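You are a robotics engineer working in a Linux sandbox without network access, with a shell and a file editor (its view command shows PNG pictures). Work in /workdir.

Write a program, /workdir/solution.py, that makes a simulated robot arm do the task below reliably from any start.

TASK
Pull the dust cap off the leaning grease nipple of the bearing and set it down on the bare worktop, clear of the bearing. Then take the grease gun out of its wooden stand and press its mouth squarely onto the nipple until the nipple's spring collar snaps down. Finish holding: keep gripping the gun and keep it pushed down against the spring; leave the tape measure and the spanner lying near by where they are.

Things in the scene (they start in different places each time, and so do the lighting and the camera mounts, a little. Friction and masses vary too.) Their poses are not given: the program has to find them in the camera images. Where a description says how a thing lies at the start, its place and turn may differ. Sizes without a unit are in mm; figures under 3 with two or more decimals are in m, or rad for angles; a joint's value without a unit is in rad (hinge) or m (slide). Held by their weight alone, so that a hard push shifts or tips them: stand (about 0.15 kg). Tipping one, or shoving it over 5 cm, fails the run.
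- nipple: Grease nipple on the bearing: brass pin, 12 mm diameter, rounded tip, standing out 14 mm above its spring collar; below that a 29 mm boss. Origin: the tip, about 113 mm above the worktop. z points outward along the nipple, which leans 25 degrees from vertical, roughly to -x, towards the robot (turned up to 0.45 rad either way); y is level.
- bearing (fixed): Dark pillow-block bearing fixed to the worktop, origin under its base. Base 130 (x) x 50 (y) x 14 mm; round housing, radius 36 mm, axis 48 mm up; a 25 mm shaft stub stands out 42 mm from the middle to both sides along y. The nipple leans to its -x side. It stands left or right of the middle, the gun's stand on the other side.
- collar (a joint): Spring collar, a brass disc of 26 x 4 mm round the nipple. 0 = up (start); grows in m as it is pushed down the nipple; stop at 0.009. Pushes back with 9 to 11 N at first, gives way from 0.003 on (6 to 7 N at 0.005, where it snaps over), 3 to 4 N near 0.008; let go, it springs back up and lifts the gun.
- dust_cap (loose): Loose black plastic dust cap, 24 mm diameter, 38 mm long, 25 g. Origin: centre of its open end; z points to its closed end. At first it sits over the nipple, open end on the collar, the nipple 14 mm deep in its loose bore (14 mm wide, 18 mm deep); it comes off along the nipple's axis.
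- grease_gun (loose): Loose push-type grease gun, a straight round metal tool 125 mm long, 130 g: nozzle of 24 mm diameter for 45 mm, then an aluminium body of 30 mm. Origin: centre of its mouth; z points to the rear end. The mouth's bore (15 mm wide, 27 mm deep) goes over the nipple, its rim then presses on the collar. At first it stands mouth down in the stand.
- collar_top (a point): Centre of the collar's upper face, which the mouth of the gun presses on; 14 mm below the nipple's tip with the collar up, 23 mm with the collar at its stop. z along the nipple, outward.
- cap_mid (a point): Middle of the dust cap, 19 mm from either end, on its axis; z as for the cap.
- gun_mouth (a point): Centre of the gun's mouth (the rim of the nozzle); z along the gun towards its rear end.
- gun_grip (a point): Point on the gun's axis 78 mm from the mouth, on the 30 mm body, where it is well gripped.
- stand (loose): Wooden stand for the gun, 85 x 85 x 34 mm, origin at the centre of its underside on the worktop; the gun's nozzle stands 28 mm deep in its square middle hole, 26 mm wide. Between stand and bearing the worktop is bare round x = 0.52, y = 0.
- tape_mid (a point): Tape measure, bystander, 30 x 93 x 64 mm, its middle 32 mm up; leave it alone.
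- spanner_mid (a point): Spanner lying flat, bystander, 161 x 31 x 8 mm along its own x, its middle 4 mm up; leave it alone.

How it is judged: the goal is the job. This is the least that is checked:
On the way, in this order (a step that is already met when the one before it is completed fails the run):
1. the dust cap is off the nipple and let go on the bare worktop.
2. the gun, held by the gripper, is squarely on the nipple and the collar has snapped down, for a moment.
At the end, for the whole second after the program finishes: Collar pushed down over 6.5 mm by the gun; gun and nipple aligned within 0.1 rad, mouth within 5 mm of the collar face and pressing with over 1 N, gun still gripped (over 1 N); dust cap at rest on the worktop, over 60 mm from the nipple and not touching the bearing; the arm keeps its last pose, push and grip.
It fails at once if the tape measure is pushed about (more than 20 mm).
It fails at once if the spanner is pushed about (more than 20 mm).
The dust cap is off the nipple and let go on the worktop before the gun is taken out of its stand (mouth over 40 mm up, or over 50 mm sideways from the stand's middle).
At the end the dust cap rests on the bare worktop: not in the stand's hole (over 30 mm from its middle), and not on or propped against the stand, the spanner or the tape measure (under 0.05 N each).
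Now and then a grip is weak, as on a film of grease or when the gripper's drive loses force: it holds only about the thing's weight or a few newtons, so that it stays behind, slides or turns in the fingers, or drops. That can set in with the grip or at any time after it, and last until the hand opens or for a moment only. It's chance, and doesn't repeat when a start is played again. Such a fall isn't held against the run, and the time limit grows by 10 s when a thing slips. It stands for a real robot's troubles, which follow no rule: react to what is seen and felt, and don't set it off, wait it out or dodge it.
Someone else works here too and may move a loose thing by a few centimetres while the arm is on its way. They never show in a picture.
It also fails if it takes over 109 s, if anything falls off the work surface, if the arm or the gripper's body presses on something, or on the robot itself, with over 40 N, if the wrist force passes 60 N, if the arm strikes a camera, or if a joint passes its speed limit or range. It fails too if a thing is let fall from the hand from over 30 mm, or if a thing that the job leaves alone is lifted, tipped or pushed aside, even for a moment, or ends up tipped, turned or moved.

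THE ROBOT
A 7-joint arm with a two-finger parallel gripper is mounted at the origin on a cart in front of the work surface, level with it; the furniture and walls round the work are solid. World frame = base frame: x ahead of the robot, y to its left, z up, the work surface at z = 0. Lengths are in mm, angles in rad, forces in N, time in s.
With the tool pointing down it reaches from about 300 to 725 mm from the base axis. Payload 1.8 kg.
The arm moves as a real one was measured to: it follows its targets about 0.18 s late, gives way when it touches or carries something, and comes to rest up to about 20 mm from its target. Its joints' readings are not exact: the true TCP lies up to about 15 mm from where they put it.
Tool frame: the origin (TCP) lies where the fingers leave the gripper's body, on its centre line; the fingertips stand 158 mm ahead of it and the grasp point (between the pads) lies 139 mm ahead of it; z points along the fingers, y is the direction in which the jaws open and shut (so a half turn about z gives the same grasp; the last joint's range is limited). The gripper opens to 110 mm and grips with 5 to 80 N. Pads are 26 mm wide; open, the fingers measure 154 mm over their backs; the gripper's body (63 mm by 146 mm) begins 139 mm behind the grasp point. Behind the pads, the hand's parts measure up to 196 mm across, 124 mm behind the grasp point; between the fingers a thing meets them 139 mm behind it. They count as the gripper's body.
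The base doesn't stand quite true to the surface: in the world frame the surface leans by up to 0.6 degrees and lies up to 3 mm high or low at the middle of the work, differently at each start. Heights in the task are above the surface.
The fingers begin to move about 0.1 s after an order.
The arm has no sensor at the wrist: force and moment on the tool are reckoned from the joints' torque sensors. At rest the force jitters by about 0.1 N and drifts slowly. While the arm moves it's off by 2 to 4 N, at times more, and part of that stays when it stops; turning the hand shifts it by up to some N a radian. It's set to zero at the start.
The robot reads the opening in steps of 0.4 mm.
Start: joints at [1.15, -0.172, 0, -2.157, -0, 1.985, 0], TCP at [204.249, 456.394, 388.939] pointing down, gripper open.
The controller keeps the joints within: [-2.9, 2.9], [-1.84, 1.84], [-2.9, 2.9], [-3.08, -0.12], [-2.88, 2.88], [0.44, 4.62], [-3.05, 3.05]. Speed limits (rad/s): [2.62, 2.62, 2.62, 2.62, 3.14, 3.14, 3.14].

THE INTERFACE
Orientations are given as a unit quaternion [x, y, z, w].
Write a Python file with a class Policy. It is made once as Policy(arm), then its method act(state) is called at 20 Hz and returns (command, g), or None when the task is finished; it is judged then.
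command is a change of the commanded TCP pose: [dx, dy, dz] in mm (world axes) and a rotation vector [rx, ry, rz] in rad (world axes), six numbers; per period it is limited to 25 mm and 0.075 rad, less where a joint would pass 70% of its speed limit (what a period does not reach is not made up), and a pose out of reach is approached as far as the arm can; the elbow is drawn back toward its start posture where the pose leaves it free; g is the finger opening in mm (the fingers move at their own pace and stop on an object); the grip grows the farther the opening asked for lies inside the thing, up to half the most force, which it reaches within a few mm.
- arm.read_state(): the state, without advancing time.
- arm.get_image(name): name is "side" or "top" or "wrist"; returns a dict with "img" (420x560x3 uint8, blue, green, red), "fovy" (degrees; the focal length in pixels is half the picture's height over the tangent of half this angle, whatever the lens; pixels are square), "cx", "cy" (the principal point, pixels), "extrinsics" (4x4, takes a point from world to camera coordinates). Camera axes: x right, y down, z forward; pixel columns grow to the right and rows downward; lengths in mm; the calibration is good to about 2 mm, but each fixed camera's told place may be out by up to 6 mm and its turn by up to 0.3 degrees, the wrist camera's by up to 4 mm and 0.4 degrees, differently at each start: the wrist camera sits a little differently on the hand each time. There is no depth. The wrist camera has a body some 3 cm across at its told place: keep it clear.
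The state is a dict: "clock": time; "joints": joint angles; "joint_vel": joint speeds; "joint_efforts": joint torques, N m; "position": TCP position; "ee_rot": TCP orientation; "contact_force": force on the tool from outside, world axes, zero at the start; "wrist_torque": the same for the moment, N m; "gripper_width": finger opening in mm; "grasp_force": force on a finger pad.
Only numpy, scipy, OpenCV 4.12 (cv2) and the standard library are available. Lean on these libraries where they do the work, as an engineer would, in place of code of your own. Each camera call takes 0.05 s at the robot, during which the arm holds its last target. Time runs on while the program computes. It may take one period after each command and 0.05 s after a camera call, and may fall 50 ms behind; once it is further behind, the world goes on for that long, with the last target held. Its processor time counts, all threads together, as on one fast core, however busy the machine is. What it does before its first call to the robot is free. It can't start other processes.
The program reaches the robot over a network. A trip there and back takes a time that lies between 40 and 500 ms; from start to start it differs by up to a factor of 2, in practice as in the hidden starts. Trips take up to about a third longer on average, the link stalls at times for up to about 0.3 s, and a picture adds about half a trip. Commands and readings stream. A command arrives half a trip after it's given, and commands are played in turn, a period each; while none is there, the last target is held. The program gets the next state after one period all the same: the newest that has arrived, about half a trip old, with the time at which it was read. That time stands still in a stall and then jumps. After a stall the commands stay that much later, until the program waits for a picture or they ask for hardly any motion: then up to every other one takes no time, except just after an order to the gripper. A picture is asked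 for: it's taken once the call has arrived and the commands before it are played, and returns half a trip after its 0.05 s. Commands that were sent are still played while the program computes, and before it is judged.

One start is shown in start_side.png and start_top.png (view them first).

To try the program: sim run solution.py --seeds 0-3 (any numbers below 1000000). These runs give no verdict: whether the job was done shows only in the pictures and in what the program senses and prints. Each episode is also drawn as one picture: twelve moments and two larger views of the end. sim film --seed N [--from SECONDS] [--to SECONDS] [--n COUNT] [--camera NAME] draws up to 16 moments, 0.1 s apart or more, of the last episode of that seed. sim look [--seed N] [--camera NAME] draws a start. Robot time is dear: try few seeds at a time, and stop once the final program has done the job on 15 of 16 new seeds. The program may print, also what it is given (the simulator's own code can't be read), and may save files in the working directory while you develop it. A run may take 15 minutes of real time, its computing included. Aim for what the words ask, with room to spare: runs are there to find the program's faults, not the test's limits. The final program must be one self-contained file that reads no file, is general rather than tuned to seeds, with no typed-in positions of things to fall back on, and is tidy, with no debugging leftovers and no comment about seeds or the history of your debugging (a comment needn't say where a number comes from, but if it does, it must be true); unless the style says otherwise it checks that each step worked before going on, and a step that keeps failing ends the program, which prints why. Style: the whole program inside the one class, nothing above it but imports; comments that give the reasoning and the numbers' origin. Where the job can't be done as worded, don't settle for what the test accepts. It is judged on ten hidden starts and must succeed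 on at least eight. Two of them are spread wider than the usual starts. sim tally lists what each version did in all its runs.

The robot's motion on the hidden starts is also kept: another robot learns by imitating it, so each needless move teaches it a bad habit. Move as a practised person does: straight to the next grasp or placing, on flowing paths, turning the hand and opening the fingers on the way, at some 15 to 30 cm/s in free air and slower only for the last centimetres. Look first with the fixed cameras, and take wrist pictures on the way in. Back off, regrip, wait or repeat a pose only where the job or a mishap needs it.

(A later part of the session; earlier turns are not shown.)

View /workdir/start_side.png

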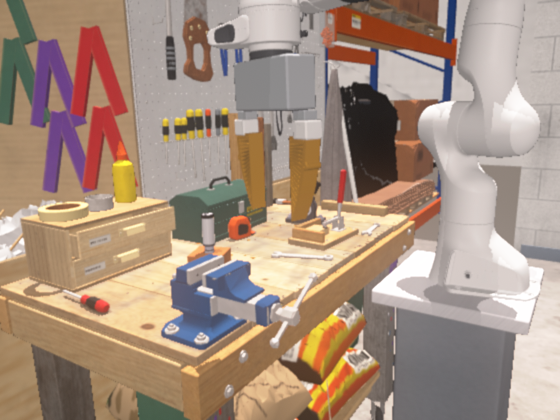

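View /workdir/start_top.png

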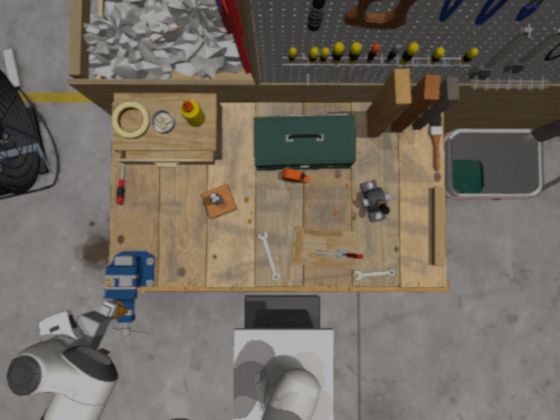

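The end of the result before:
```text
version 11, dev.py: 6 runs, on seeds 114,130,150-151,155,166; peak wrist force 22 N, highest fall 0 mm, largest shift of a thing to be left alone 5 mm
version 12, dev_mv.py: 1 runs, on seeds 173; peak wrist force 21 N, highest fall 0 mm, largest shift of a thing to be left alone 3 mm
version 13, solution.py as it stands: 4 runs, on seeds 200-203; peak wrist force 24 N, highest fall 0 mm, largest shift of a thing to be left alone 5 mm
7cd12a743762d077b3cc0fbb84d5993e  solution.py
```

```bash
cd /workdir && sim run solution.py --seeds 204-209; sim tally | tail -1
```

```text
seed 204: ran (22.65 s, 0.23 s of it while the program computed)
  peaks (forces smoothed over 0.04 s; joint_speed as a share of its limit): {'wrist_N': 18.75, 'joint_speed': 0.57}
  printed:
     21.2 s  collar down: mouth 22.5 mm down the nipple, 2.4 mm and 0.004 rad off its axis, push 15.8 N, grip 40 N, slip 0.2 mm
seed 205: ran (23.19 s, 0.36 s of it while the program computed)
  peaks (forces smoothed over 0.04 s; joint_speed as a share of its limit): {'wrist_N': 16.73, 'joint_speed': 0.54}
  printed:
     21.8 s  collar down: mouth 21.9 mm down the nipple, 1.3 mm and 0.006 rad off its axis, push 15.6 N, grip 40 N, slip 0.3 mm
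seed 206: ran (21.39 s, 0.26 s of it while the program computed)
  peaks (forces smoothed over 0.04 s; joint_speed as a share of its limit): {'wrist_N': 20.44, 'joint_speed': 0.51}
  printed:
     20.0 s  collar down: mouth 21.3 mm down the nipple, 1.8 mm and 0.002 rad off its axis, push 16.8 N, grip 40 N, slip 0.5 mm
seed 207: ran (21.37 s, 0.16 s of it while the program computed)
  peaks (forces smoothed over 0.04 s; joint_speed as a share of its limit): {'wrist_N': 21.49, 'joint_speed': 0.46}
  printed:
     19.9 s  collar down: mouth 22.6 mm down the nipple, 0.8 mm and 0.006 rad off its axis, push 21.4 N, grip 40 N, slip 0.6 mm
seed 208: ran (21.94 s, 0.05 s of it while the program computed)
  peaks (forces smoothed over 0.04 s; joint_speed as a share of its limit): {'wrist_N': 19.92, 'joint_speed': 0.36}
  printed:
     20.5 s  collar down: mouth 22.0 mm down the nipple, 1.0 mm and 0.014 rad off its axis, push 17.9 N, grip 40 N, slip 0.6 mm
seed 209: ran (22.61 s, 0.06 s of it while the program computed)
  peaks (forces smoothed over 0.04 s; joint_speed as a share of its limit): {'wrist_N': 20.1, 'joint_speed': 0.26}
  printed:
     21.2 s  collar down: mouth 20.7 mm down the nipple, 1.5 mm and 0.013 rad off its axis, push 19.1 N, grip 40 N, slip 1.0 mm
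seed 204 drawn, picture: /workdir/pics/film_45_204.png
seed 205 drawn, picture: /workdir/pics/film_45_205.png
seed 206 drawn, picture: /workdir/pics/film_45_206.png
seed 207 drawn, picture: /workdir/pics/film_45_207.png
seed 208 drawn, picture: /workdir/pics/film_45_208.png
seed 209 drawn, picture: /workdir/pics/film_45_209.png
6 run
version 13, solution.py as it stands: 10 runs, on seeds 200-209; peak wrist force 24 N, highest fall 0 mm, largest shift of a thing to be left alone 5 mm
```

```bash
cd /workdir && sim run solution.py --seeds 210-215; sim tally | tail -1
```

```text
seed 210: ran (24.5 s, 0.33 s of it while the program computed)
  peaks (forces smoothed over 0.04 s; joint_speed as a share of its limit): {'wrist_N': 19.09, 'joint_speed': 0.35}
  printed:
     23.1 s  collar down: mouth 18.8 mm down the nipple, 2.7 mm and 0.010 rad off its axis, push 14.2 N, grip 40 N, slip 3.8 mm
seed 211: ran (23.17 s, 0.49 s of it while the program computed)
  peaks (forces smoothed over 0.04 s; joint_speed as a share of its limit): {'wrist_N': 20.56, 'joint_speed': 0.53}
  printed:
     21.7 s  collar down: mouth 22.4 mm down the nipple, 1.7 mm and 0.001 rad off its axis, push 16.7 N, grip 40 N, slip 0.5 mm
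seed 212: ran (21.3 s, 0.34 s of it while the program computed)
  peaks (forces smoothed over 0.04 s; joint_speed as a share of its limit): {'wrist_N': 19.52, 'joint_speed': 0.59}
  printed:
     19.9 s  collar down: mouth 21.5 mm down the nipple, 1.9 mm and 0.006 rad off its axis, push 16.0 N, grip 40 N, slip 2.7 mm
seed 213: ran (22.81 s, 0.28 s of it while the program computed)
  peaks (forces smoothed over 0.04 s; joint_speed as a share of its limit): {'wrist_N': 19.8, 'joint_speed': 0.32}
  printed:
     21.4 s  collar down: mouth 21.2 mm down the nipple, 2.2 mm and 0.001 rad off its axis, push 16.5 N, grip 40 N, slip 0.4 mm
seed 214: ran (21.07 s, 0.07 s of it while the program computed)
  peaks (forces smoothed over 0.04 s; joint_speed as a share of its limit): {'wrist_N': 20.72, 'joint_speed': 0.38}
  printed:
     19.6 s  collar down: mouth 20.9 mm down the nipple, 2.0 mm and 0.005 rad off its axis, push 20.1 N, grip 40 N, slip 2.3 mm
seed 215: ran (20.74 s, 0.11 s of it while the program computed)
  peaks (forces smoothed over 0.04 s; joint_speed as a share of its limit): {'wrist_N': 23.29, 'joint_speed': 0.24}
  printed:
     19.4 s  collar down: mouth 20.9 mm down the nipple, 1.9 mm and 0.010 rad off its axis, push 22.0 N, grip 40 N, slip 1.9 mm
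seed 210 drawn, picture: /workdir/pics/film_51_210.png
seed 211 drawn, picture: /workdir/pics/film_51_211.png
seed 212 drawn, picture: /workdir/pics/film_51_212.png
seed 213 drawn, picture: /workdir/pics/film_51_213.png
seed 214 drawn, picture: /workdir/pics/film_51_214.png
seed 215 drawn, picture: /workdir/pics/film_51_215.png
6 run
version 13, solution.py as it stands: 16 runs, on seeds 200-215; peak wrist force 24 N, highest fall 0 mm, largest shift of a thing to be left alone 5 mm
```

```bash
cd /workdir && python3 - <<'EOF'
import cv2,glob,numpy as np
T=[];W=[]
for s in range(200,216):
    im=cv2.imread(sorted(glob.glob(f'pics/film_*_{s}.png'))[-1])
    t=im[675+100:675+330,600+100:600+480].copy(); w=im[675+130:675+380,130:400].copy()
    for x in (t,w): cv2.putText(x,str(s),(4,18),0,0.6,(0,255,255),2)
    T.append(t);W.append(w)
g=lambda L:np.vstack([np.hstack(L[i:i+4]) for i in range(0,16,4)])
cv2.imwrite('ends_top.png',g(T));cv2.imwrite('ends_wrist.png',g(W))
EOF
sim film --seed 210 --from 20.5 --to 24.5 --n 9 --camera wrist
```

View /workdir/ends_top.png

View /workdir/ends_wrist.png

```text
picture: /workdir/pics/part_1_210.png
```

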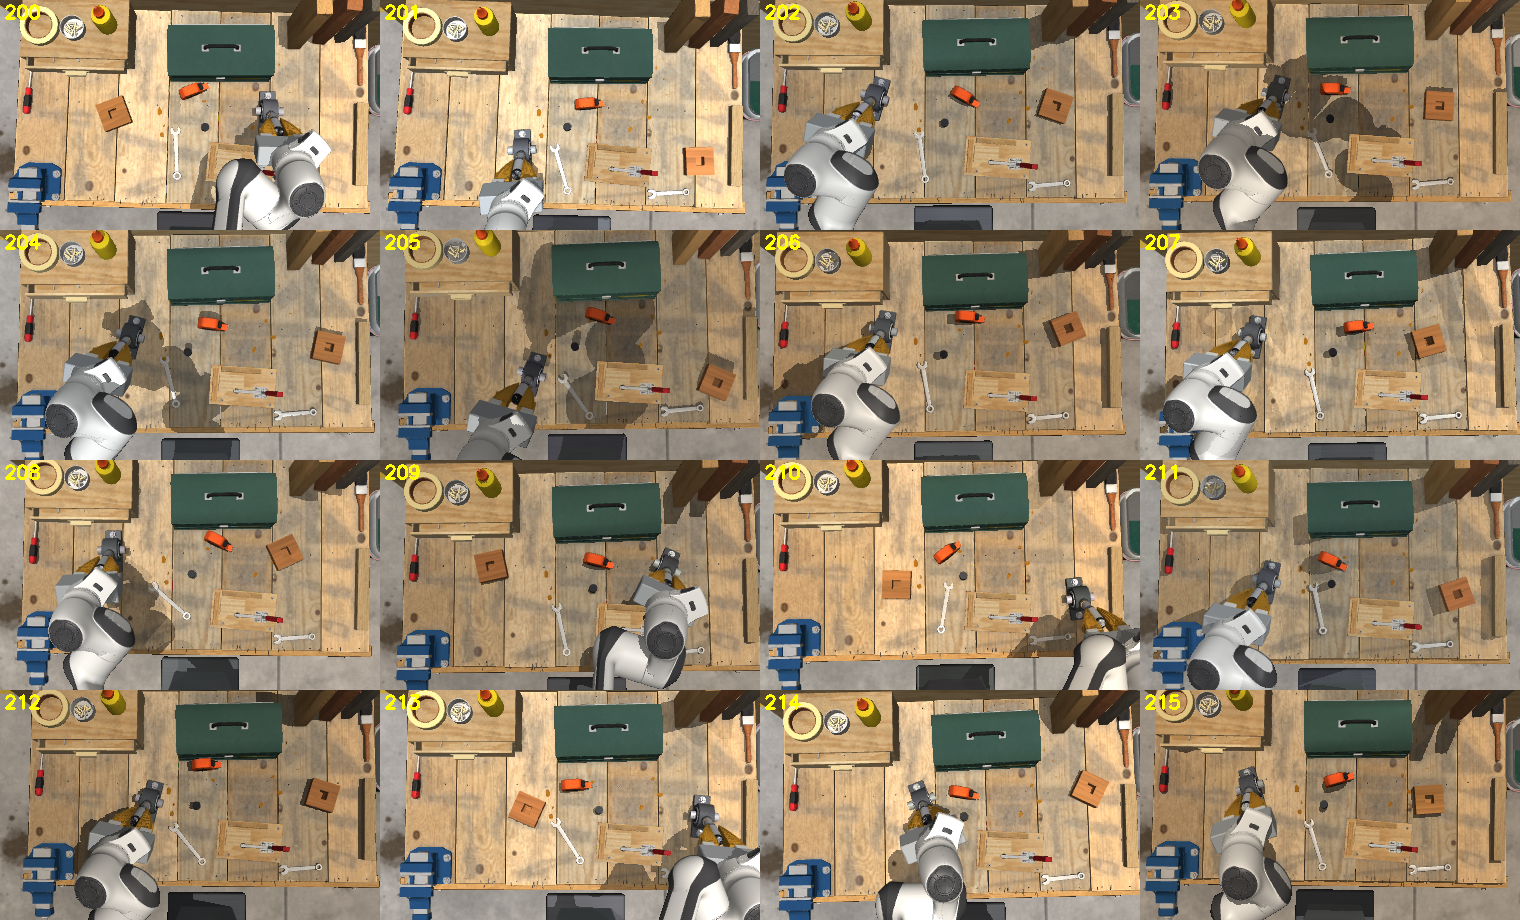

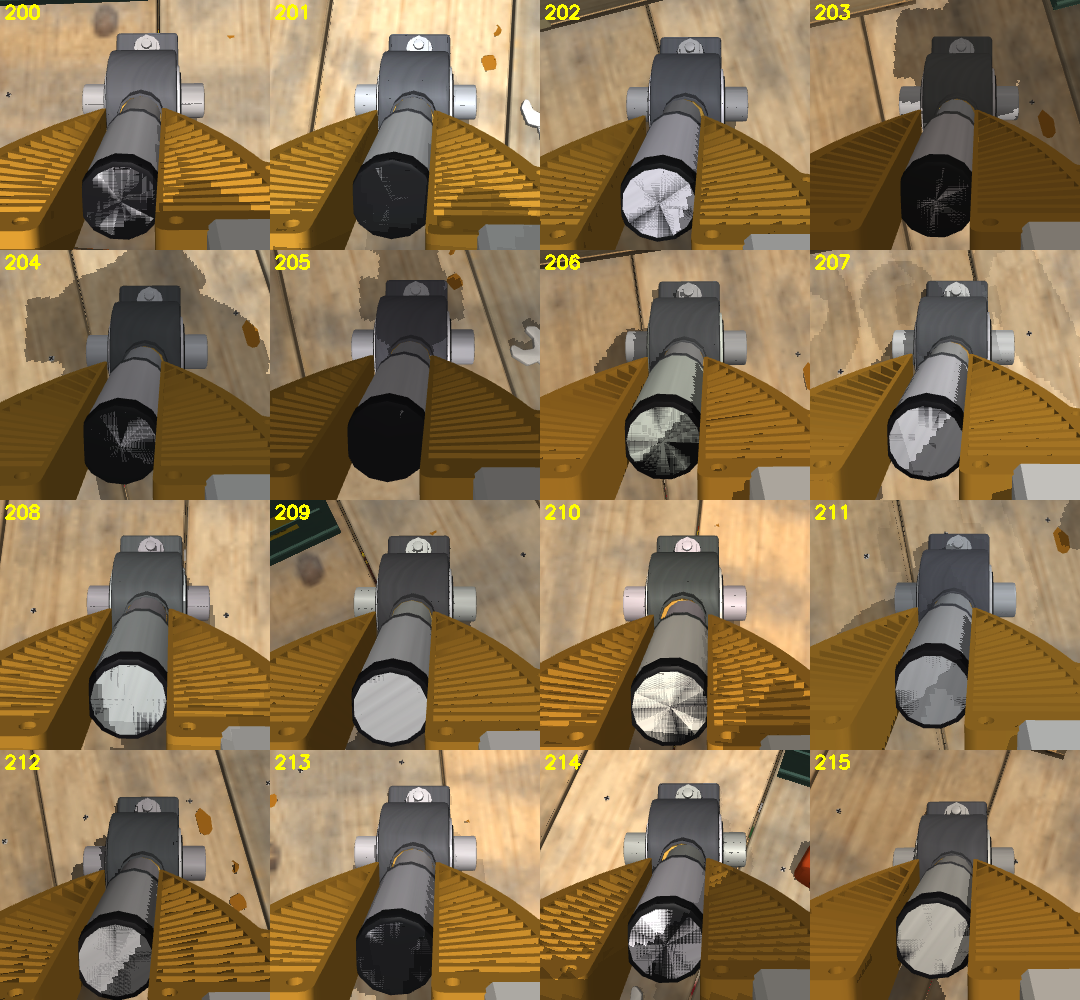

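View /workdir/pics/part_1_210.png

```bash
cd /workdir && cat harness.py show.py; sim film --help
```

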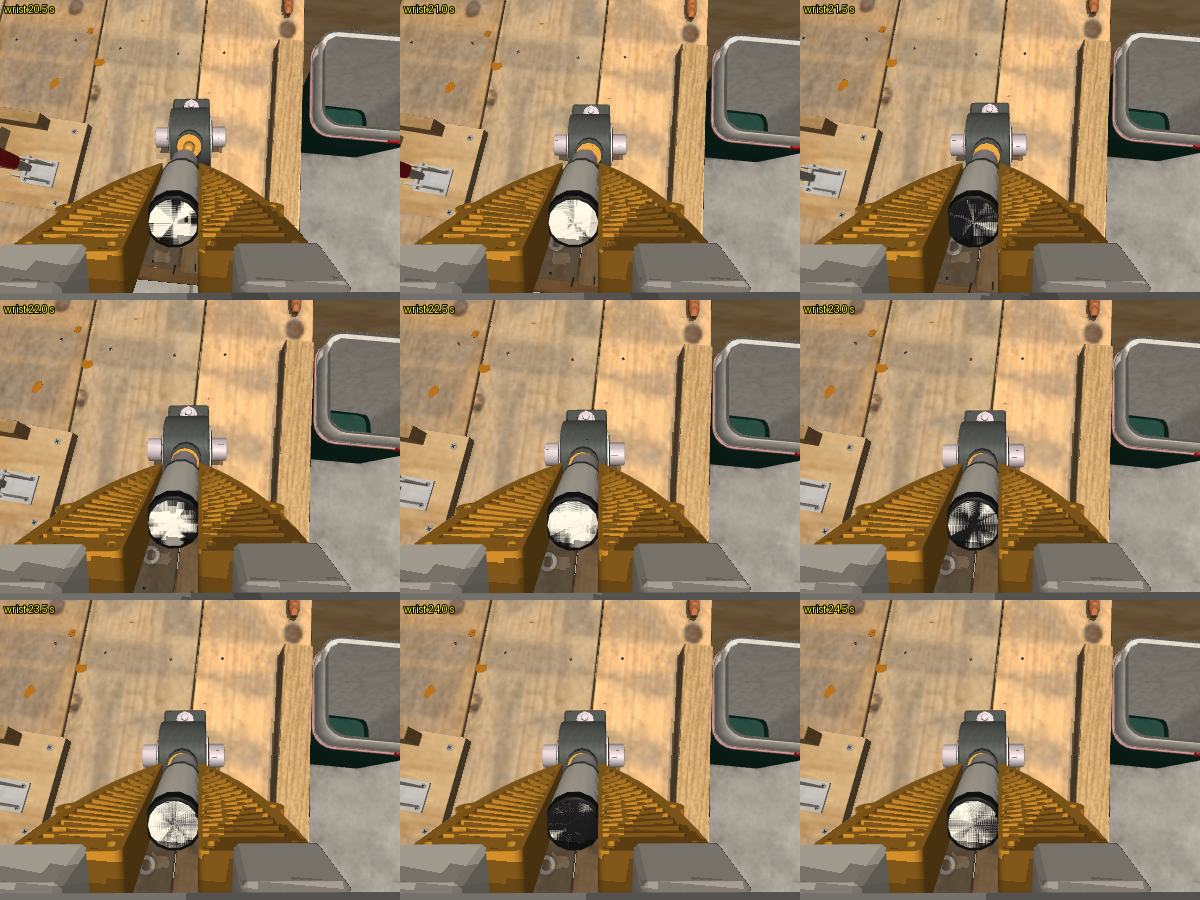

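```text


import pickle, time, os
_Base = Policy
class _Arm:
    def __init__(s, arm, o): s.a, s.o = arm, o
    def read_state(s): return s.a.read_state()
    def get_image(s, n):
        im = s.a.get_image(n); s.o._ims.append((n, im, s.a.read_state())); return im
class Policy(_Base):
    def __init__(s, arm):
        s._ims, s._log, s._fits = [], [], []
        np.set_printoptions(precision=2, suppress=True)
        _Base.__init__(s, _Arm(arm, s))
    def fit(s, shot, T, parts, *a, **k):
        r = _Base.fit(s, shot, T, parts, *a, **k)
        s._fits.append((len(s._ims) - 1, T, r, parts, shot['E'], shot['K'], shot.get('hand'), a, k)); return r
    def act(s, st):
        try: r = _Base.act(s, st)
        except Exception:
            import traceback; print(traceback.format_exc()); r = None
        if getattr(s,'gun_state','')=='held':
            m=s.apply(np.linalg.inv(s.nipple)@s.hand@s.held,(0,0,-78))
            if m[2]<-1 and np.hypot(*m[:2])<20 and not getattr(s,'_in',0): s._in=1; print('   entry',m,'lag %.2f'%s.lag)
            if m[2]>10: s._in=0
        s._log.append((st, s.aim, s.sent, s.bias.copy(), s.opening, s.hand))
        if r is None or st['clock'] > 105 or len(s._log) % 150 == 0:
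            if not hasattr(s, '_name'): s._name = '/workdir/d/r_%d.pkl' % (time.time() * 1000); print(s._name)
            pickle.dump(dict(log=s._log, ims=s._ims, fits=s._fits, mount=s.mount, camera=s.camera), open(s._name, 'wb'))
        return r
import sys,glob,pickle,numpy as np,cv2
from scipy.spatial.transform import Rotation as R
np.set_printoptions(precision=1,suppress=True,linewidth=220,sign=' ',floatmode='fixed')
f=sys.argv[1] if sys.argv[1]!='-' else sorted(glob.glob('d/r_*'))[-1]
o=pickle.load(open(f,'rb'));t0,t1,k=float(sys.argv[2]),float(sys.argv[3]),int(sys.argv[4])
fm=lambda v,p=1:' '.join(f'{x:6.{p}f}' for x in v)
print('t | aim xyz | err(tool) | rot err mrad | bias(tool) | F(tool) | w sq')
for i,(st,aim,sent,bias,g,hand) in enumerate(o['log']):
    if t0<=st['clock']<=t1 and i%k==0:
        A=aim[:3,:3];print(f"{st['clock']:5.2f}",fm(aim[:3,3]),'|',fm(A.T@(hand[:3,3]-aim[:3,3])),'|',fm(R.from_matrix(A.T@hand[:3,:3]).as_rotvec()*1e3,0),'|',fm(A.T@bias[:3]),'|',fm(A.T@st['contact_force']),'|',fm([st['gripper_width'],st['grasp_force']]))
print([(n,round(s['clock'],1)) for n,_,s in o['ims']])
I=[i[1]['img'] for i in o['ims'][2:]];I+=[I[0]*0]*(-len(I)%3)
cv2.imwrite('m.png',np.vstack([np.hstack(I[i:i+3]) for i in range(0,len(I),3)]))
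usage: sim film [-h] [--seed SEED] [--from START] [--to STOP] [--n N]
                [--camera CAMERA]

options:
  -h, --help       show this help message and exit
  --seed SEED
  --from START
  --to STOP
  --n N
  --camera CAMERA
```

```bash
cd /workdir && cat solution.py harness.py > dev.py && sim run dev.py --seeds 210 && python3 - <<'EOF'
import glob,pickle,numpy as np
o=pickle.load(open(sorted(glob.glob('d/r_*'))[-1],'rb'))
L=o['log'];hand=L[-1][5];ax=hand[:3,2];aimend=L[-1][1]
for st,aim,sent,bias,g,h in L[-60:]:
    print(f"{st['clock']:.2f} aim {(aim[:3,3]-hand[:3,3])@ax:6.1f} hand {(h[:3,3]-hand[:3,3])@ax:6.1f}  F {-np.array(st['contact_force'])@ax:6.1f}  lat",np.round(hand[:3,:2].T@st['contact_force'],1))
np.set_printoptions(precision=1,suppress=True)
for f in o['fits'][-4:]:
    print(f[0],len(f[3]),(np.linalg.inv(f[6])@f[2][0])[:3,3],round(f[2][1],2))
EOF
```

```text
seed 210: ran (31.07 s, 0.07 s of it while the program computed)
  peaks (forces smoothed over 0.04 s; joint_speed as a share of its limit): {'wrist_N': 21.69, 'joint_speed': 0.35}
  printed:
    /workdir/d/r_1799221031720.pkl
     16.4 s  the grip went weak as the gun was lifted
       entry [ 0.02  1.51 -2.37] lag 0.47
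     26.2 s  not seated: mouth 18.2 mm down the nipple, 3.6 mm and 0.004 rad off its axis, push 18.7 N, grip 40 N, slip 0.5 mm
       entry [-0.03  1.95 -2.89] lag 0.47
     29.7 s  collar down: mouth 20.2 mm down the nipple, 2.9 mm and 0.005 rad off its axis, push 15.4 N, grip 40 N, slip 0.0 mm
seed 210 drawn, picture: /workdir/pics/film_52_210.png
1 run
25.88 aim  -58.8 hand   -9.5  F    3.8  lat [-2.2 -0.9]
25.93 aim  -61.0 hand  -12.8  F   -0.6  lat [-1.7 -0.8]
25.97 aim  -62.2 hand  -15.8  F   -1.8  lat [-1.3  0.5]
26.02 aim  -62.8 hand  -20.0  F   -0.6  lat [0.3 1.7]
26.07 aim  -62.9 hand  -23.6  F   -1.1  lat [-1.   2.6]
26.11 aim  -63.0 hand  -27.6  F   -1.1  lat [-1.   2.1]
26.18 aim  -62.7 hand  -57.9  F   -0.7  lat [0.5 1.4]
26.57 aim  -61.7 hand  -58.0  F   -1.1  lat [0.2 3.1]
26.62 aim  -59.7 hand  -57.9  F   -1.6  lat [0.3 2.7]
26.68 aim  -57.0 hand  -57.8  F   -1.9  lat [0.  2.9]
26.71 aim  -54.0 hand  -57.7  F   -1.5  lat [-0.3  3. ]
26.73 aim  -51.0 hand  -57.7  F   -1.8  lat [-0.4  3. ]
26.82 aim  -48.2 hand  -57.5  F   -1.4  lat [0.2 3.7]
26.88 aim  -45.7 hand  -57.2  F   -0.3  lat [-0.4  2.7]
26.93 aim  -43.8 hand  -57.0  F   -1.2  lat [-0.4  1.6]
26.98 aim  -42.1 hand  -56.8  F   -0.7  lat [-0.   3.1]
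27.01 aim  -40.6 hand  -56.6  F   -0.4  lat [-0.4  2.9]
27.06 aim  -39.1 hand  -56.3  F   -0.5  lat [-0.6  2.2]
27.12 aim  -37.6 hand  -55.8  F   -0.8  lat [-0.6  2.6]
27.18 aim  -36.1 hand  -55.3  F   -0.1  lat [-0.4  3.2]
27.23 aim  -34.6 hand  -54.3  F    0.1  lat [-0.4  3.5]
27.28 aim  -33.1 hand  -52.9  F    0.4  lat [-0.1  3.2]
27.33 aim  -31.6 hand  -51.2  F   -0.4  lat [-0.2  3.2]
27.38 aim  -30.1 hand  -49.7  F   -1.2  lat [-0.5  1.2]
27.43 aim  -28.6 hand  -47.5  F   -1.8  lat [-0.4  1.3]
27.48 aim  -27.2 hand  -45.6  F   -1.8  lat [0.1 1.2]
27.53 aim  -25.7 hand  -43.9  F   -2.3  lat [0.5 2.5]
27.58 aim  -24.2 hand  -42.2  F   -1.9  lat [-0.5  3.3]
27.63 aim  -22.7 hand  -40.8  F   -1.8  lat [-0.6  3.6]
27.68 aim  -21.2 hand  -39.4  F   -1.2  lat [-0.7  2.7]
27.73 aim  -19.7 hand  -38.1  F   -0.4  lat [-1.2  3. ]
27.78 aim  -18.2 hand  -36.9  F    0.3  lat [0.1 2.3]
27.83 aim  -16.6 hand  -35.6  F    0.6  lat [-0.3  2.6]
27.88 aim  -15.0 hand  -34.3  F    1.2  lat [0.5 2.6]
27.92 aim  -13.2 hand  -33.4  F    1.4  lat [0.4 2.7]
27.93 aim  -11.1 hand  -32.9  F    1.4  lat [0.6 2.4]
27.98 aim   -8.9 hand  -31.5  F    1.4  lat [0.9 2.6]
28.07 aim   -6.6 hand  -28.6  F    0.6  lat [0.1 2.9]
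28.12 aim   -4.4 hand  -27.0  F    0.8  lat [-1.   2.5]
28.19 aim   -2.1 hand  -24.9  F   -0.0  lat [-0.3  2.2]
28.23 aim    0.1 hand  -23.8  F   -0.6  lat [-0.   2.5]
28.28 aim    2.3 hand  -22.0  F   -1.4  lat [0.4 2.9]
28.33 aim    4.6 hand  -20.4  F   -0.2  lat [-0.4  3.2]
28.37 aim    6.8 hand  -19.4  F    0.4  lat [-0.8  3. ]
28.43 aim    9.1 hand  -17.3  F   -0.3  lat [-1.   2.5]
28.48 aim   11.3 hand  -15.5  F   -0.1  lat [-1.4  2.5]
28.54 aim   13.6 hand  -13.0  F   -0.6  lat [-1.1  3.1]
28.57 aim   15.7 hand  -11.5  F    0.3  lat [-0.9  3.7]
28.62 aim   17.4 hand   -9.2  F    9.1  lat [-1.5  1. ]
28.68 aim   18.4 hand   -8.1  F    9.4  lat [-2.9  0.5]
28.73 aim   18.7 hand   -8.3  F   11.0  lat [-2.5  0.1]
28.77 aim   18.8 hand   -8.5  F   11.2  lat [-3.3  0.2]
28.80 aim   18.8 hand   -8.7  F   10.6  lat [-2.8  0. ]
28.88 aim   18.8 hand   -8.9  F   10.5  lat [-3.8  0.8]
28.94 aim   18.8 hand   -8.5  F   10.6  lat [-3.4  0.4]
28.98 aim   18.8 hand   -7.9  F   10.7  lat [-3.5  0.2]
29.03 aim   18.8 hand   -6.8  F   10.1  lat [-3.6 -0.5]
29.07 aim   18.8 hand   -5.9  F    9.7  lat [-3.6 -0. ]
29.12 aim   18.8 hand   -4.2  F    8.1  lat [-3.6  1.3]
29.18 aim   18.8 hand    0.0  F    5.9  lat [-2.3  1.9]
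8 3 [-1.5 -0.  -2.1] 0.81
9 3 [-1.5 -0.1 -1.9] 0.83
9 4 [ -5.5 -15.3 109.8] 0.99
10 3 [-1.5 -0.1 -1.9] 0.82
```

```bash
cd /workdir && python3 - <<'EOF'
import glob,pickle,numpy as np
o=pickle.load(open(sorted(glob.glob('d/r_*'))[-1],'rb'))
L=o['log'];hand=L[-1][5];ax=hand[:3,2]
for st,aim,sent,bias,g,h in L:
    if 23.3<st['clock']<25.6 or st['clock']>29.1: print(f"{st['clock']:.2f} aim {(aim[:3,3]-hand[:3,3])@ax:6.1f} hand {(h[:3,3]-hand[:3,3])@ax:6.1f}  F {-np.array(st['contact_force'])@ax:6.1f}  lat",np.round(hand[:3,:2].T@st['contact_force'],1),np.round(hand[:3,:2].T@(h[:3,3]-hand[:3,3]),1))
np.set_printoptions(precision=1,suppress=True)
for f in o['fits']:
    if f[6] is not None: print(f[0],o['ims'][f[0]][2]['clock'],len(f[3]),(np.linalg.inv(f[6])@f[2][0])[:3,3],f[2][0][:3,3],round(f[2][1],2))
print(o['mount'][:3,3]); 
for i in (-1,-2,-3): print(o['ims'][i][2])
EOF
```

```text
23.31 aim    4.8 hand  -17.5  F    0.4  lat [0.1 3. ] [-3.1 -2.5]
23.36 aim    7.0 hand  -16.1  F   -0.1  lat [0.2 2.7] [-2.8 -2.5]
23.40 aim    9.3 hand  -14.8  F   -0.7  lat [0.6 1.9] [-2.7 -2.6]
23.46 aim   11.5 hand  -12.9  F    0.0  lat [0.9 1.9] [-2.7 -2.7]
23.51 aim   13.8 hand  -11.1  F   -0.1  lat [1.2 2.7] [-2.6 -2.7]
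23.55 aim   16.0 hand   -9.5  F    0.0  lat [0.7 2.2] [-2.6 -2.8]
23.60 aim   18.1 hand   -8.2  F    9.2  lat [-0.5 -0.1] [-2.3 -2.5]
23.65 aim   19.6 hand   -8.3  F    9.4  lat [-2.   1.6] [-1.8 -1.8]
23.71 aim   20.4 hand   -9.1  F    3.7  lat [-1.5  2.7] [-1.3 -0.7]
23.76 aim   20.6 hand   -8.8  F   10.7  lat [-2.3  1.3] [-1.  -0.4]
23.79 aim   20.6 hand   -8.6  F   11.1  lat [-2.6  1.6] [-0.8 -0.1]
23.82 aim   20.6 hand   -8.3  F   10.9  lat [-2.9  0.8] [-0.7 -0. ]
23.90 aim   20.6 hand   -7.4  F   10.6  lat [-3.4  0.5] [-0.8 -0. ]
23.96 aim   20.6 hand   -6.1  F    9.7  lat [-3.5  0.3] [-0.9 -0. ]
24.01 aim   20.6 hand   -4.4  F    7.6  lat [-2.4  0.6] [-1. -0.]
24.01 aim   20.6 hand   -4.4  F    7.6  lat [-2.4  0.6] [-1. -0.]
24.06 aim   20.6 hand   -1.9  F    5.0  lat [-1.8  1.8] [-0.9 -0.1]
24.16 aim   20.6 hand    0.2  F   21.3  lat [-4.4 -3.7] [0.4 0.5]
24.68 aim   20.4 hand    0.2  F   18.0  lat [-3.5 -2.7] [0.4 0.5]
24.73 aim   19.8 hand    0.2  F   18.2  lat [-3.5 -2.6] [0.4 0.5]
24.77 aim   18.9 hand    0.2  F   18.1  lat [-3.5 -2.6] [0.4 0.5]
24.83 aim   17.4 hand    0.2  F   18.1  lat [-3.5 -2.6] [0.4 0.5]
24.88 aim   15.3 hand    0.2  F   18.1  lat [-3.5 -2.7] [0.4 0.5]
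24.93 aim   12.9 hand    0.2  F   18.1  lat [-3.5 -2.6] [0.4 0.5]
24.98 aim   10.1 hand    0.2  F   18.0  lat [-3.5 -2.6] [0.4 0.5]
25.02 aim    7.1 hand    0.2  F   17.9  lat [-3.5 -2.6] [0.4 0.5]
25.07 aim    4.1 hand    0.2  F   17.4  lat [-3.3 -2.4] [0.4 0.5]
25.12 aim    1.1 hand    0.2  F   16.8  lat [-3.1 -2.5] [0.3 0.5]
25.15 aim   -1.9 hand    0.2  F   16.6  lat [-3.1 -2.3] [0.3 0.5]
25.20 aim   -4.9 hand    0.1  F   15.5  lat [-3. -2.] [0.3 0.5]
25.27 aim   -7.9 hand    0.1  F   13.5  lat [-2.7 -1.6] [0.2 0.5]
25.33 aim  -10.9 hand   -0.0  F   11.2  lat [-2.3 -1.4] [0.1 0.5]
25.39 aim  -14.0 hand   -0.1  F    9.4  lat [-2.  -1.3] [-0.   0.4]
25.43 aim  -17.3 hand   -0.1  F    8.1  lat [-1.3 -1.2] [-0.1  0.4]
25.48 aim  -21.0 hand   -0.2  F    7.1  lat [-1.  -1.1] [-0.2  0.4]
25.51 aim  -25.2 hand   -0.2  F    6.3  lat [-0.7 -0.9] [-0.3  0.4]
25.56 aim  -30.0 hand   -0.3  F    3.8  lat [-0.5 -0.7] [-0.5  0.4]
29.12 aim   18.8 hand   -4.2  F    8.1  lat [-3.6  1.3] [-0.5 -0.5]
29.18 aim   18.8 hand    0.0  F    5.9  lat [-2.3  1.9] [0. 0.]
1 0.5667 2 [-2.8  2.5  0.2] [205.2 452.3 245.2] 0.95
2 4.9833 5 [  0.8   4.2 101.5] [ 415.5 -385.7  109.8] 0.92
3 13.1917 4 [  9.    1.1 102.4] [506.  169.1  84.5] 1.0
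4 14.7167 4 [-0.7 -4.2  3.3] [504.5 171.2  84.6] 0.97
6 17.0583 4 [-1.8 -0.4 -0.8] [504.3 171.4  84.8] 0.96
7 21.575 3 [-1.5 -0.  -1.6] [ 359.  -385.1  217.9] 0.85
7 21.575 4 [  4.8   5.  118.7] [ 415.1 -385.8  111.2] 0.99
8 24.6333 3 [-1.5 -0.  -2.1] [ 392.4 -388.8  166.5] 0.81
9 26.525 3 [-1.5 -0.1 -1.9] [ 369.7 -400.3  215.6] 0.83
9 26.525 4 [ -5.5 -15.3 109.8] [ 414.2 -385.5  113. ] 0.99
10 29.6833 3 [-1.5 -0.1 -1.9] [ 392.  -388.2  166.4] 0.82
[-2.8  2.5  0.2]
{'clock': 29.6833, 'joints': array([-0.8, -0.1, -0.1, -2.4,  0.6,  2.5, -1.4]), 'joint_vel': array([-0., -0.,  0.,  0., -0., -0., -0.]), 'joint_efforts': array([  1.3, -25.9,   3.1,  22. ,   1.9,   3.1,   0.1]), 'position': array([ 336.1, -390.1,  291.6]), 'ee_rot': array([1. , 0. , 0.2, 0. ]), 'contact_force': array([-8.8,  0.5, 11.5]), 'wrist_torque': array([1.2, 2.2, 1.2]), 'grasp_force': 40.02751584723683, 'gripper_width': 26.46}
{'clock': 26.525, 'joints': array([-0.7, -0.2, -0.3, -2.4,  0.5,  2.4, -1.4]), 'joint_vel': array([-0., -0.,  0.,  0.,  0., -0.,  0.]), 'joint_efforts': array([ -0.4, -27.3,   2.4,  25.7,   0.3,   1.8,   0.8]), 'position': array([ 309.1, -399.7,  342.6]), 'ee_rot': array([1. , 0.1, 0.2, 0. ]), 'contact_force': array([ 0.8, -3.1, -1.1]), 'wrist_torque': array([-0.3,  1.2,  0.3]), 'grasp_force': 40.00020176431008, 'gripper_width': 26.46}
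{'clock': 24.6333, 'joints': array([-0.5, -0.1, -0.4, -2.4,  0.6,  2.5, -1.4]), 'joint_vel': array([-0.,  0.,  0., -0.,  0.,  0., -0.]), 'joint_efforts': array([  1.6, -22.6,   3.8,  21.9,   2.1,   3.1,  -0.1]), 'position': array([ 335.1, -391.2,  290.8]), 'ee_rot': array([1. , 0. , 0.2, 0. ]), 'contact_force': array([-11. ,   2.2,  15. ]), 'wrist_torque': array([2. , 3.2, 1.4]), 'grasp_force': 40.058920197207044, 'gripper_width': 26.46}
```

```bash
cd /workdir && for s in 200 201 202 203 204 205 206 207 208 209 210 211 212 213 214 215; do sim look --seed $s --camera top; done 2>&1 | tail -3; ls -t pics | head -3; sim tally | tail -2
```

```text
picture: /workdir/pics/look_121.png
picture: /workdir/pics/look_122.png
picture: /workdir/pics/look_123.png
look_123.png
look_122.png
look_121.png
version 13, solution.py as it stands: 16 runs, on seeds 200-215; peak wrist force 24 N, highest fall 0 mm, largest shift of a thing to be left alone 5 mm
version 14, dev.py: 1 runs, on seeds 210; peak wrist force 22 N, highest fall 0 mm, largest shift of a thing to be left alone 2 mm
```

```bash
cd /workdir && python3 - <<'EOF'
import cv2,glob,numpy as np
T=[]
for i,s in enumerate(range(200,216)):
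    e=cv2.imread(sorted(glob.glob(f'pics/film_[345][159]_{s}.png'))[0])[675:,600:]
    a=cv2.imread(f'pics/look_{108+i}.png')
    if i==0: print(a.shape,e.shape)
    a=cv2.resize(a,(600,450),interpolation=cv2.INTER_AREA)
    f=lambda x:(lambda l:l[...,2]-l[...,0])(np.log(cv2.GaussianBlur(x,(0,0),0.8).astype(np.float32)+6))
    d=np.uint8(np.clip(128+400*(f(e)-f(a)),0,255))[100:330,100:480].copy()
    cv2.putText(d,str(s),(4,18),0,0.6,255,2);T.append(d)
cv2.imwrite('m.png',np.vstack([np.hstack(T[i:i+4]) for i in range(0,16,4)]))
EOF
```

View /workdir/m.png

```text
(420, 560, 3) (450, 600, 3)
```

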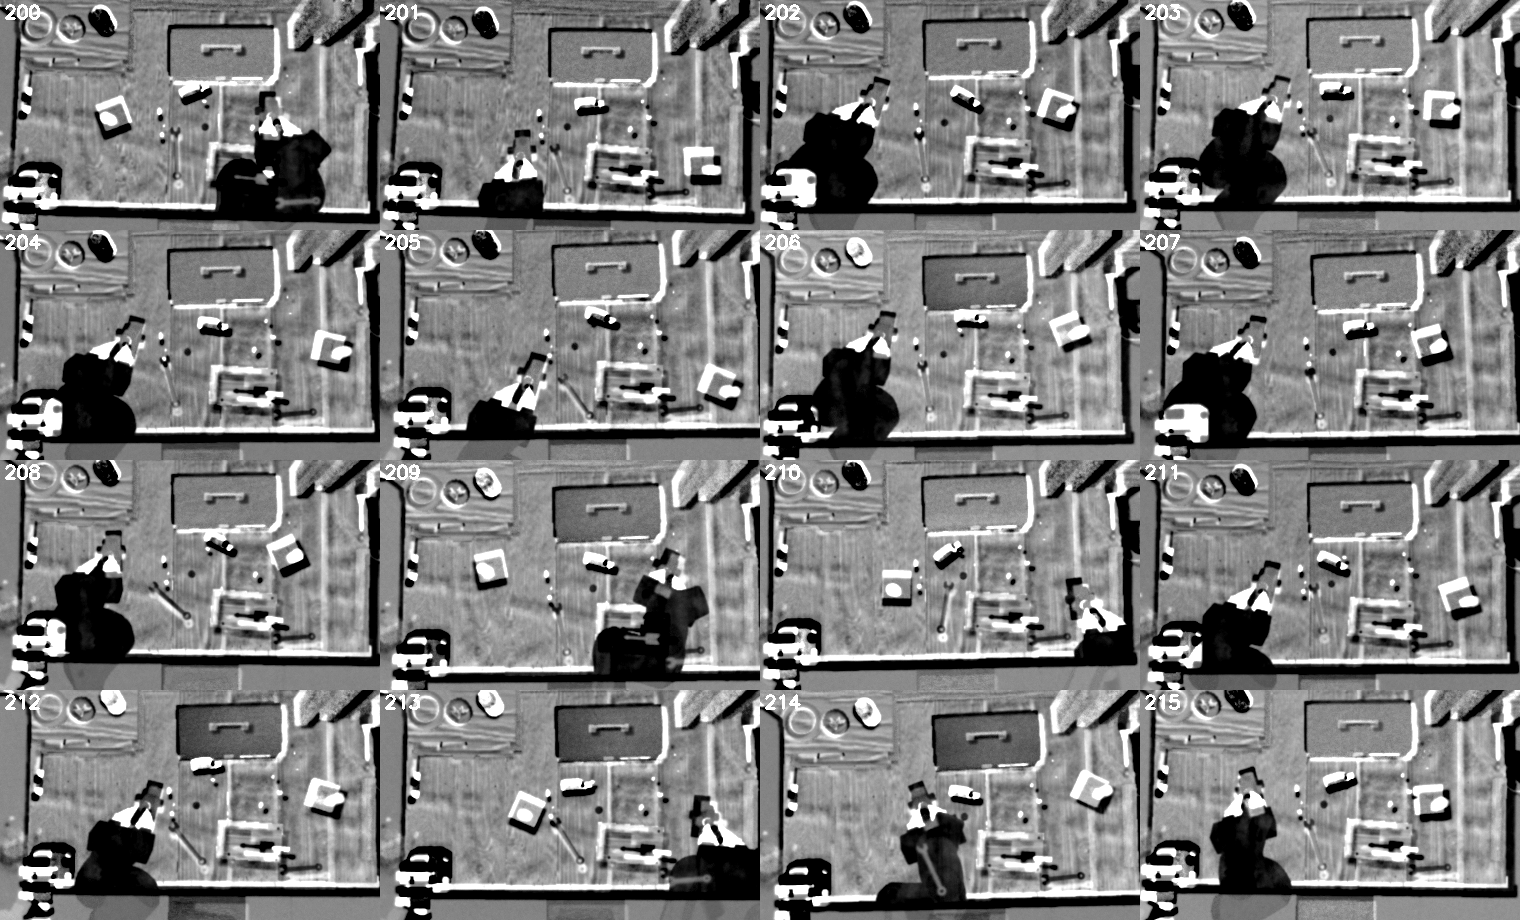

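```bash
cd /workdir && python3 - <<'EOF'
import cv2,glob,numpy as np
T=[]
f=lambda x:(lambda l:l[...,2]-l[...,0])(np.log(cv2.GaussianBlur(x,(0,0),0.8).astype(np.float32)+6))
sift=cv2.SIFT_create()
for i,s in enumerate(range(200,216)):
    e=cv2.imread(sorted(glob.glob(f'pics/film_[345][159]_{s}.png'))[0])[675:,600:]
    a=cv2.imread(f'pics/look_{108+i}.png')
    (k1,d1),(k2,d2)=sift.detectAndCompute(a,None),sift.detectAndCompute(e,None)
    m=[x for x,y in cv2.BFMatcher().knnMatch(d1,d2,k=2) if x.distance<.7*y.distance]
    H,_=cv2.findHomography(np.float32([k1[x.queryIdx].pt for x in m]),np.float32([k2[x.trainIdx].pt for x in m]),cv2.RANSAC,1.0)
    a=cv2.warpPerspective(a,H,(600,450))
    d=np.uint8(np.clip(128+300*(f(e)-f(a)),0,255))[100:330,100:480].copy()
    cv2.putText(d,str(s),(4,18),0,0.6,255,2);T.append(d)
cv2.imwrite('m.png',np.vstack([np.hstack(T[i:i+4]) for i in range(0,16,4)]))
EOF
```

View /workdir/m.png

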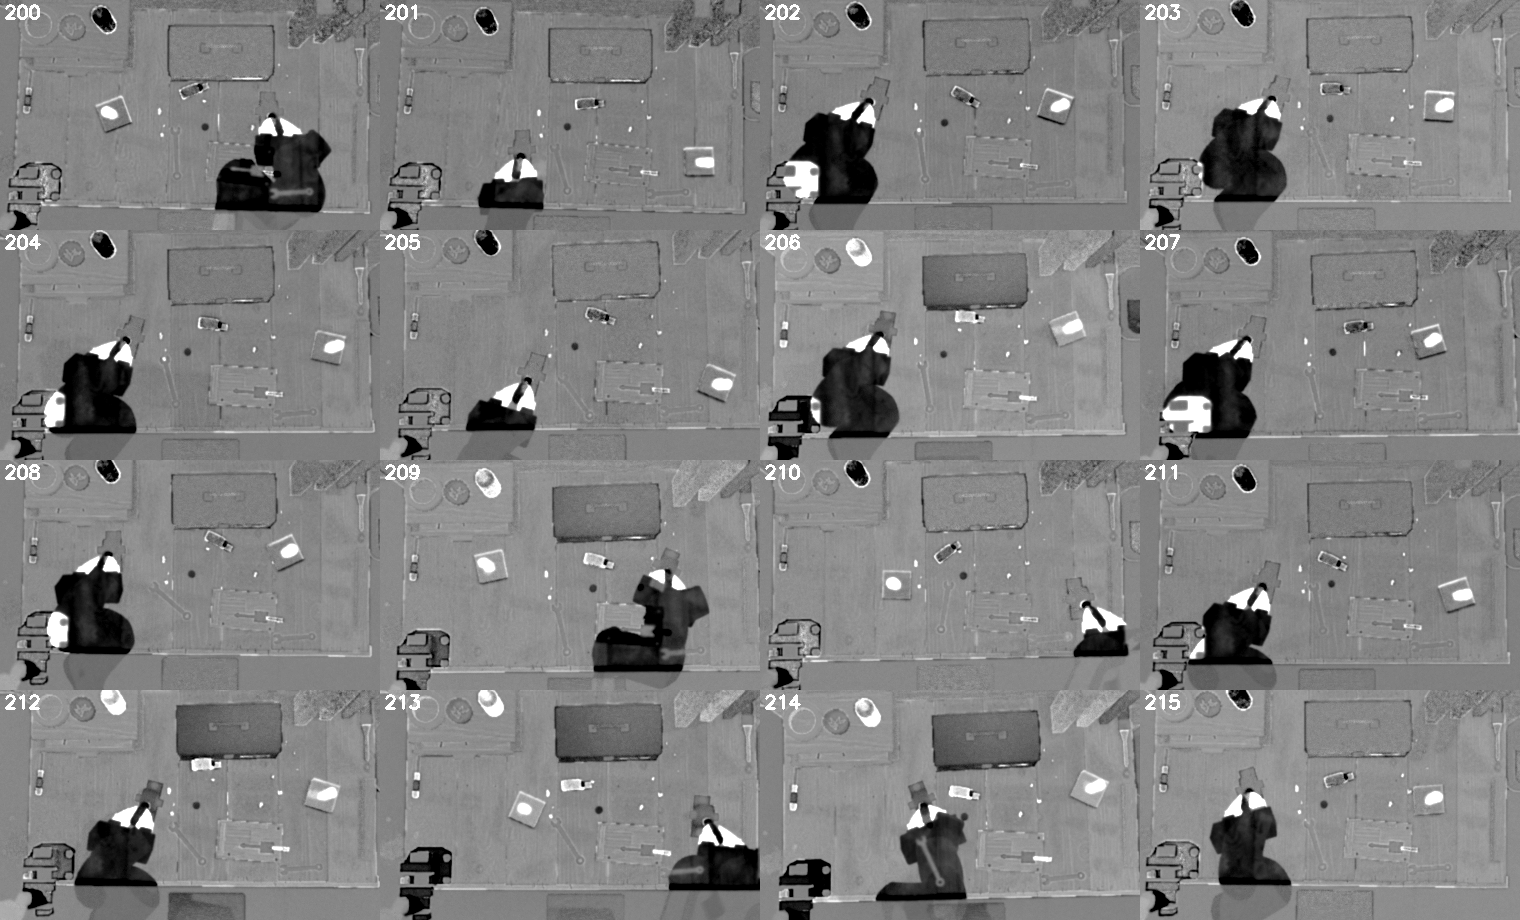

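```bash
cd /workdir && md5sum solution.py && grep -niE "seed|debug|pickle|open\(|todo" solution.py; sim tally | tail -2
```

```text
7cd12a743762d077b3cc0fbb84d5993e  solution.py
version 13, solution.py as it stands: 16 runs, on seeds 200-215; peak wrist force 24 N, highest fall 0 mm, largest shift of a thing to be left alone 5 mm
version 14, dev.py: 1 runs, on seeds 210; peak wrist force 22 N, highest fall 0 mm, largest shift of a thing to be left alone 2 mm
```

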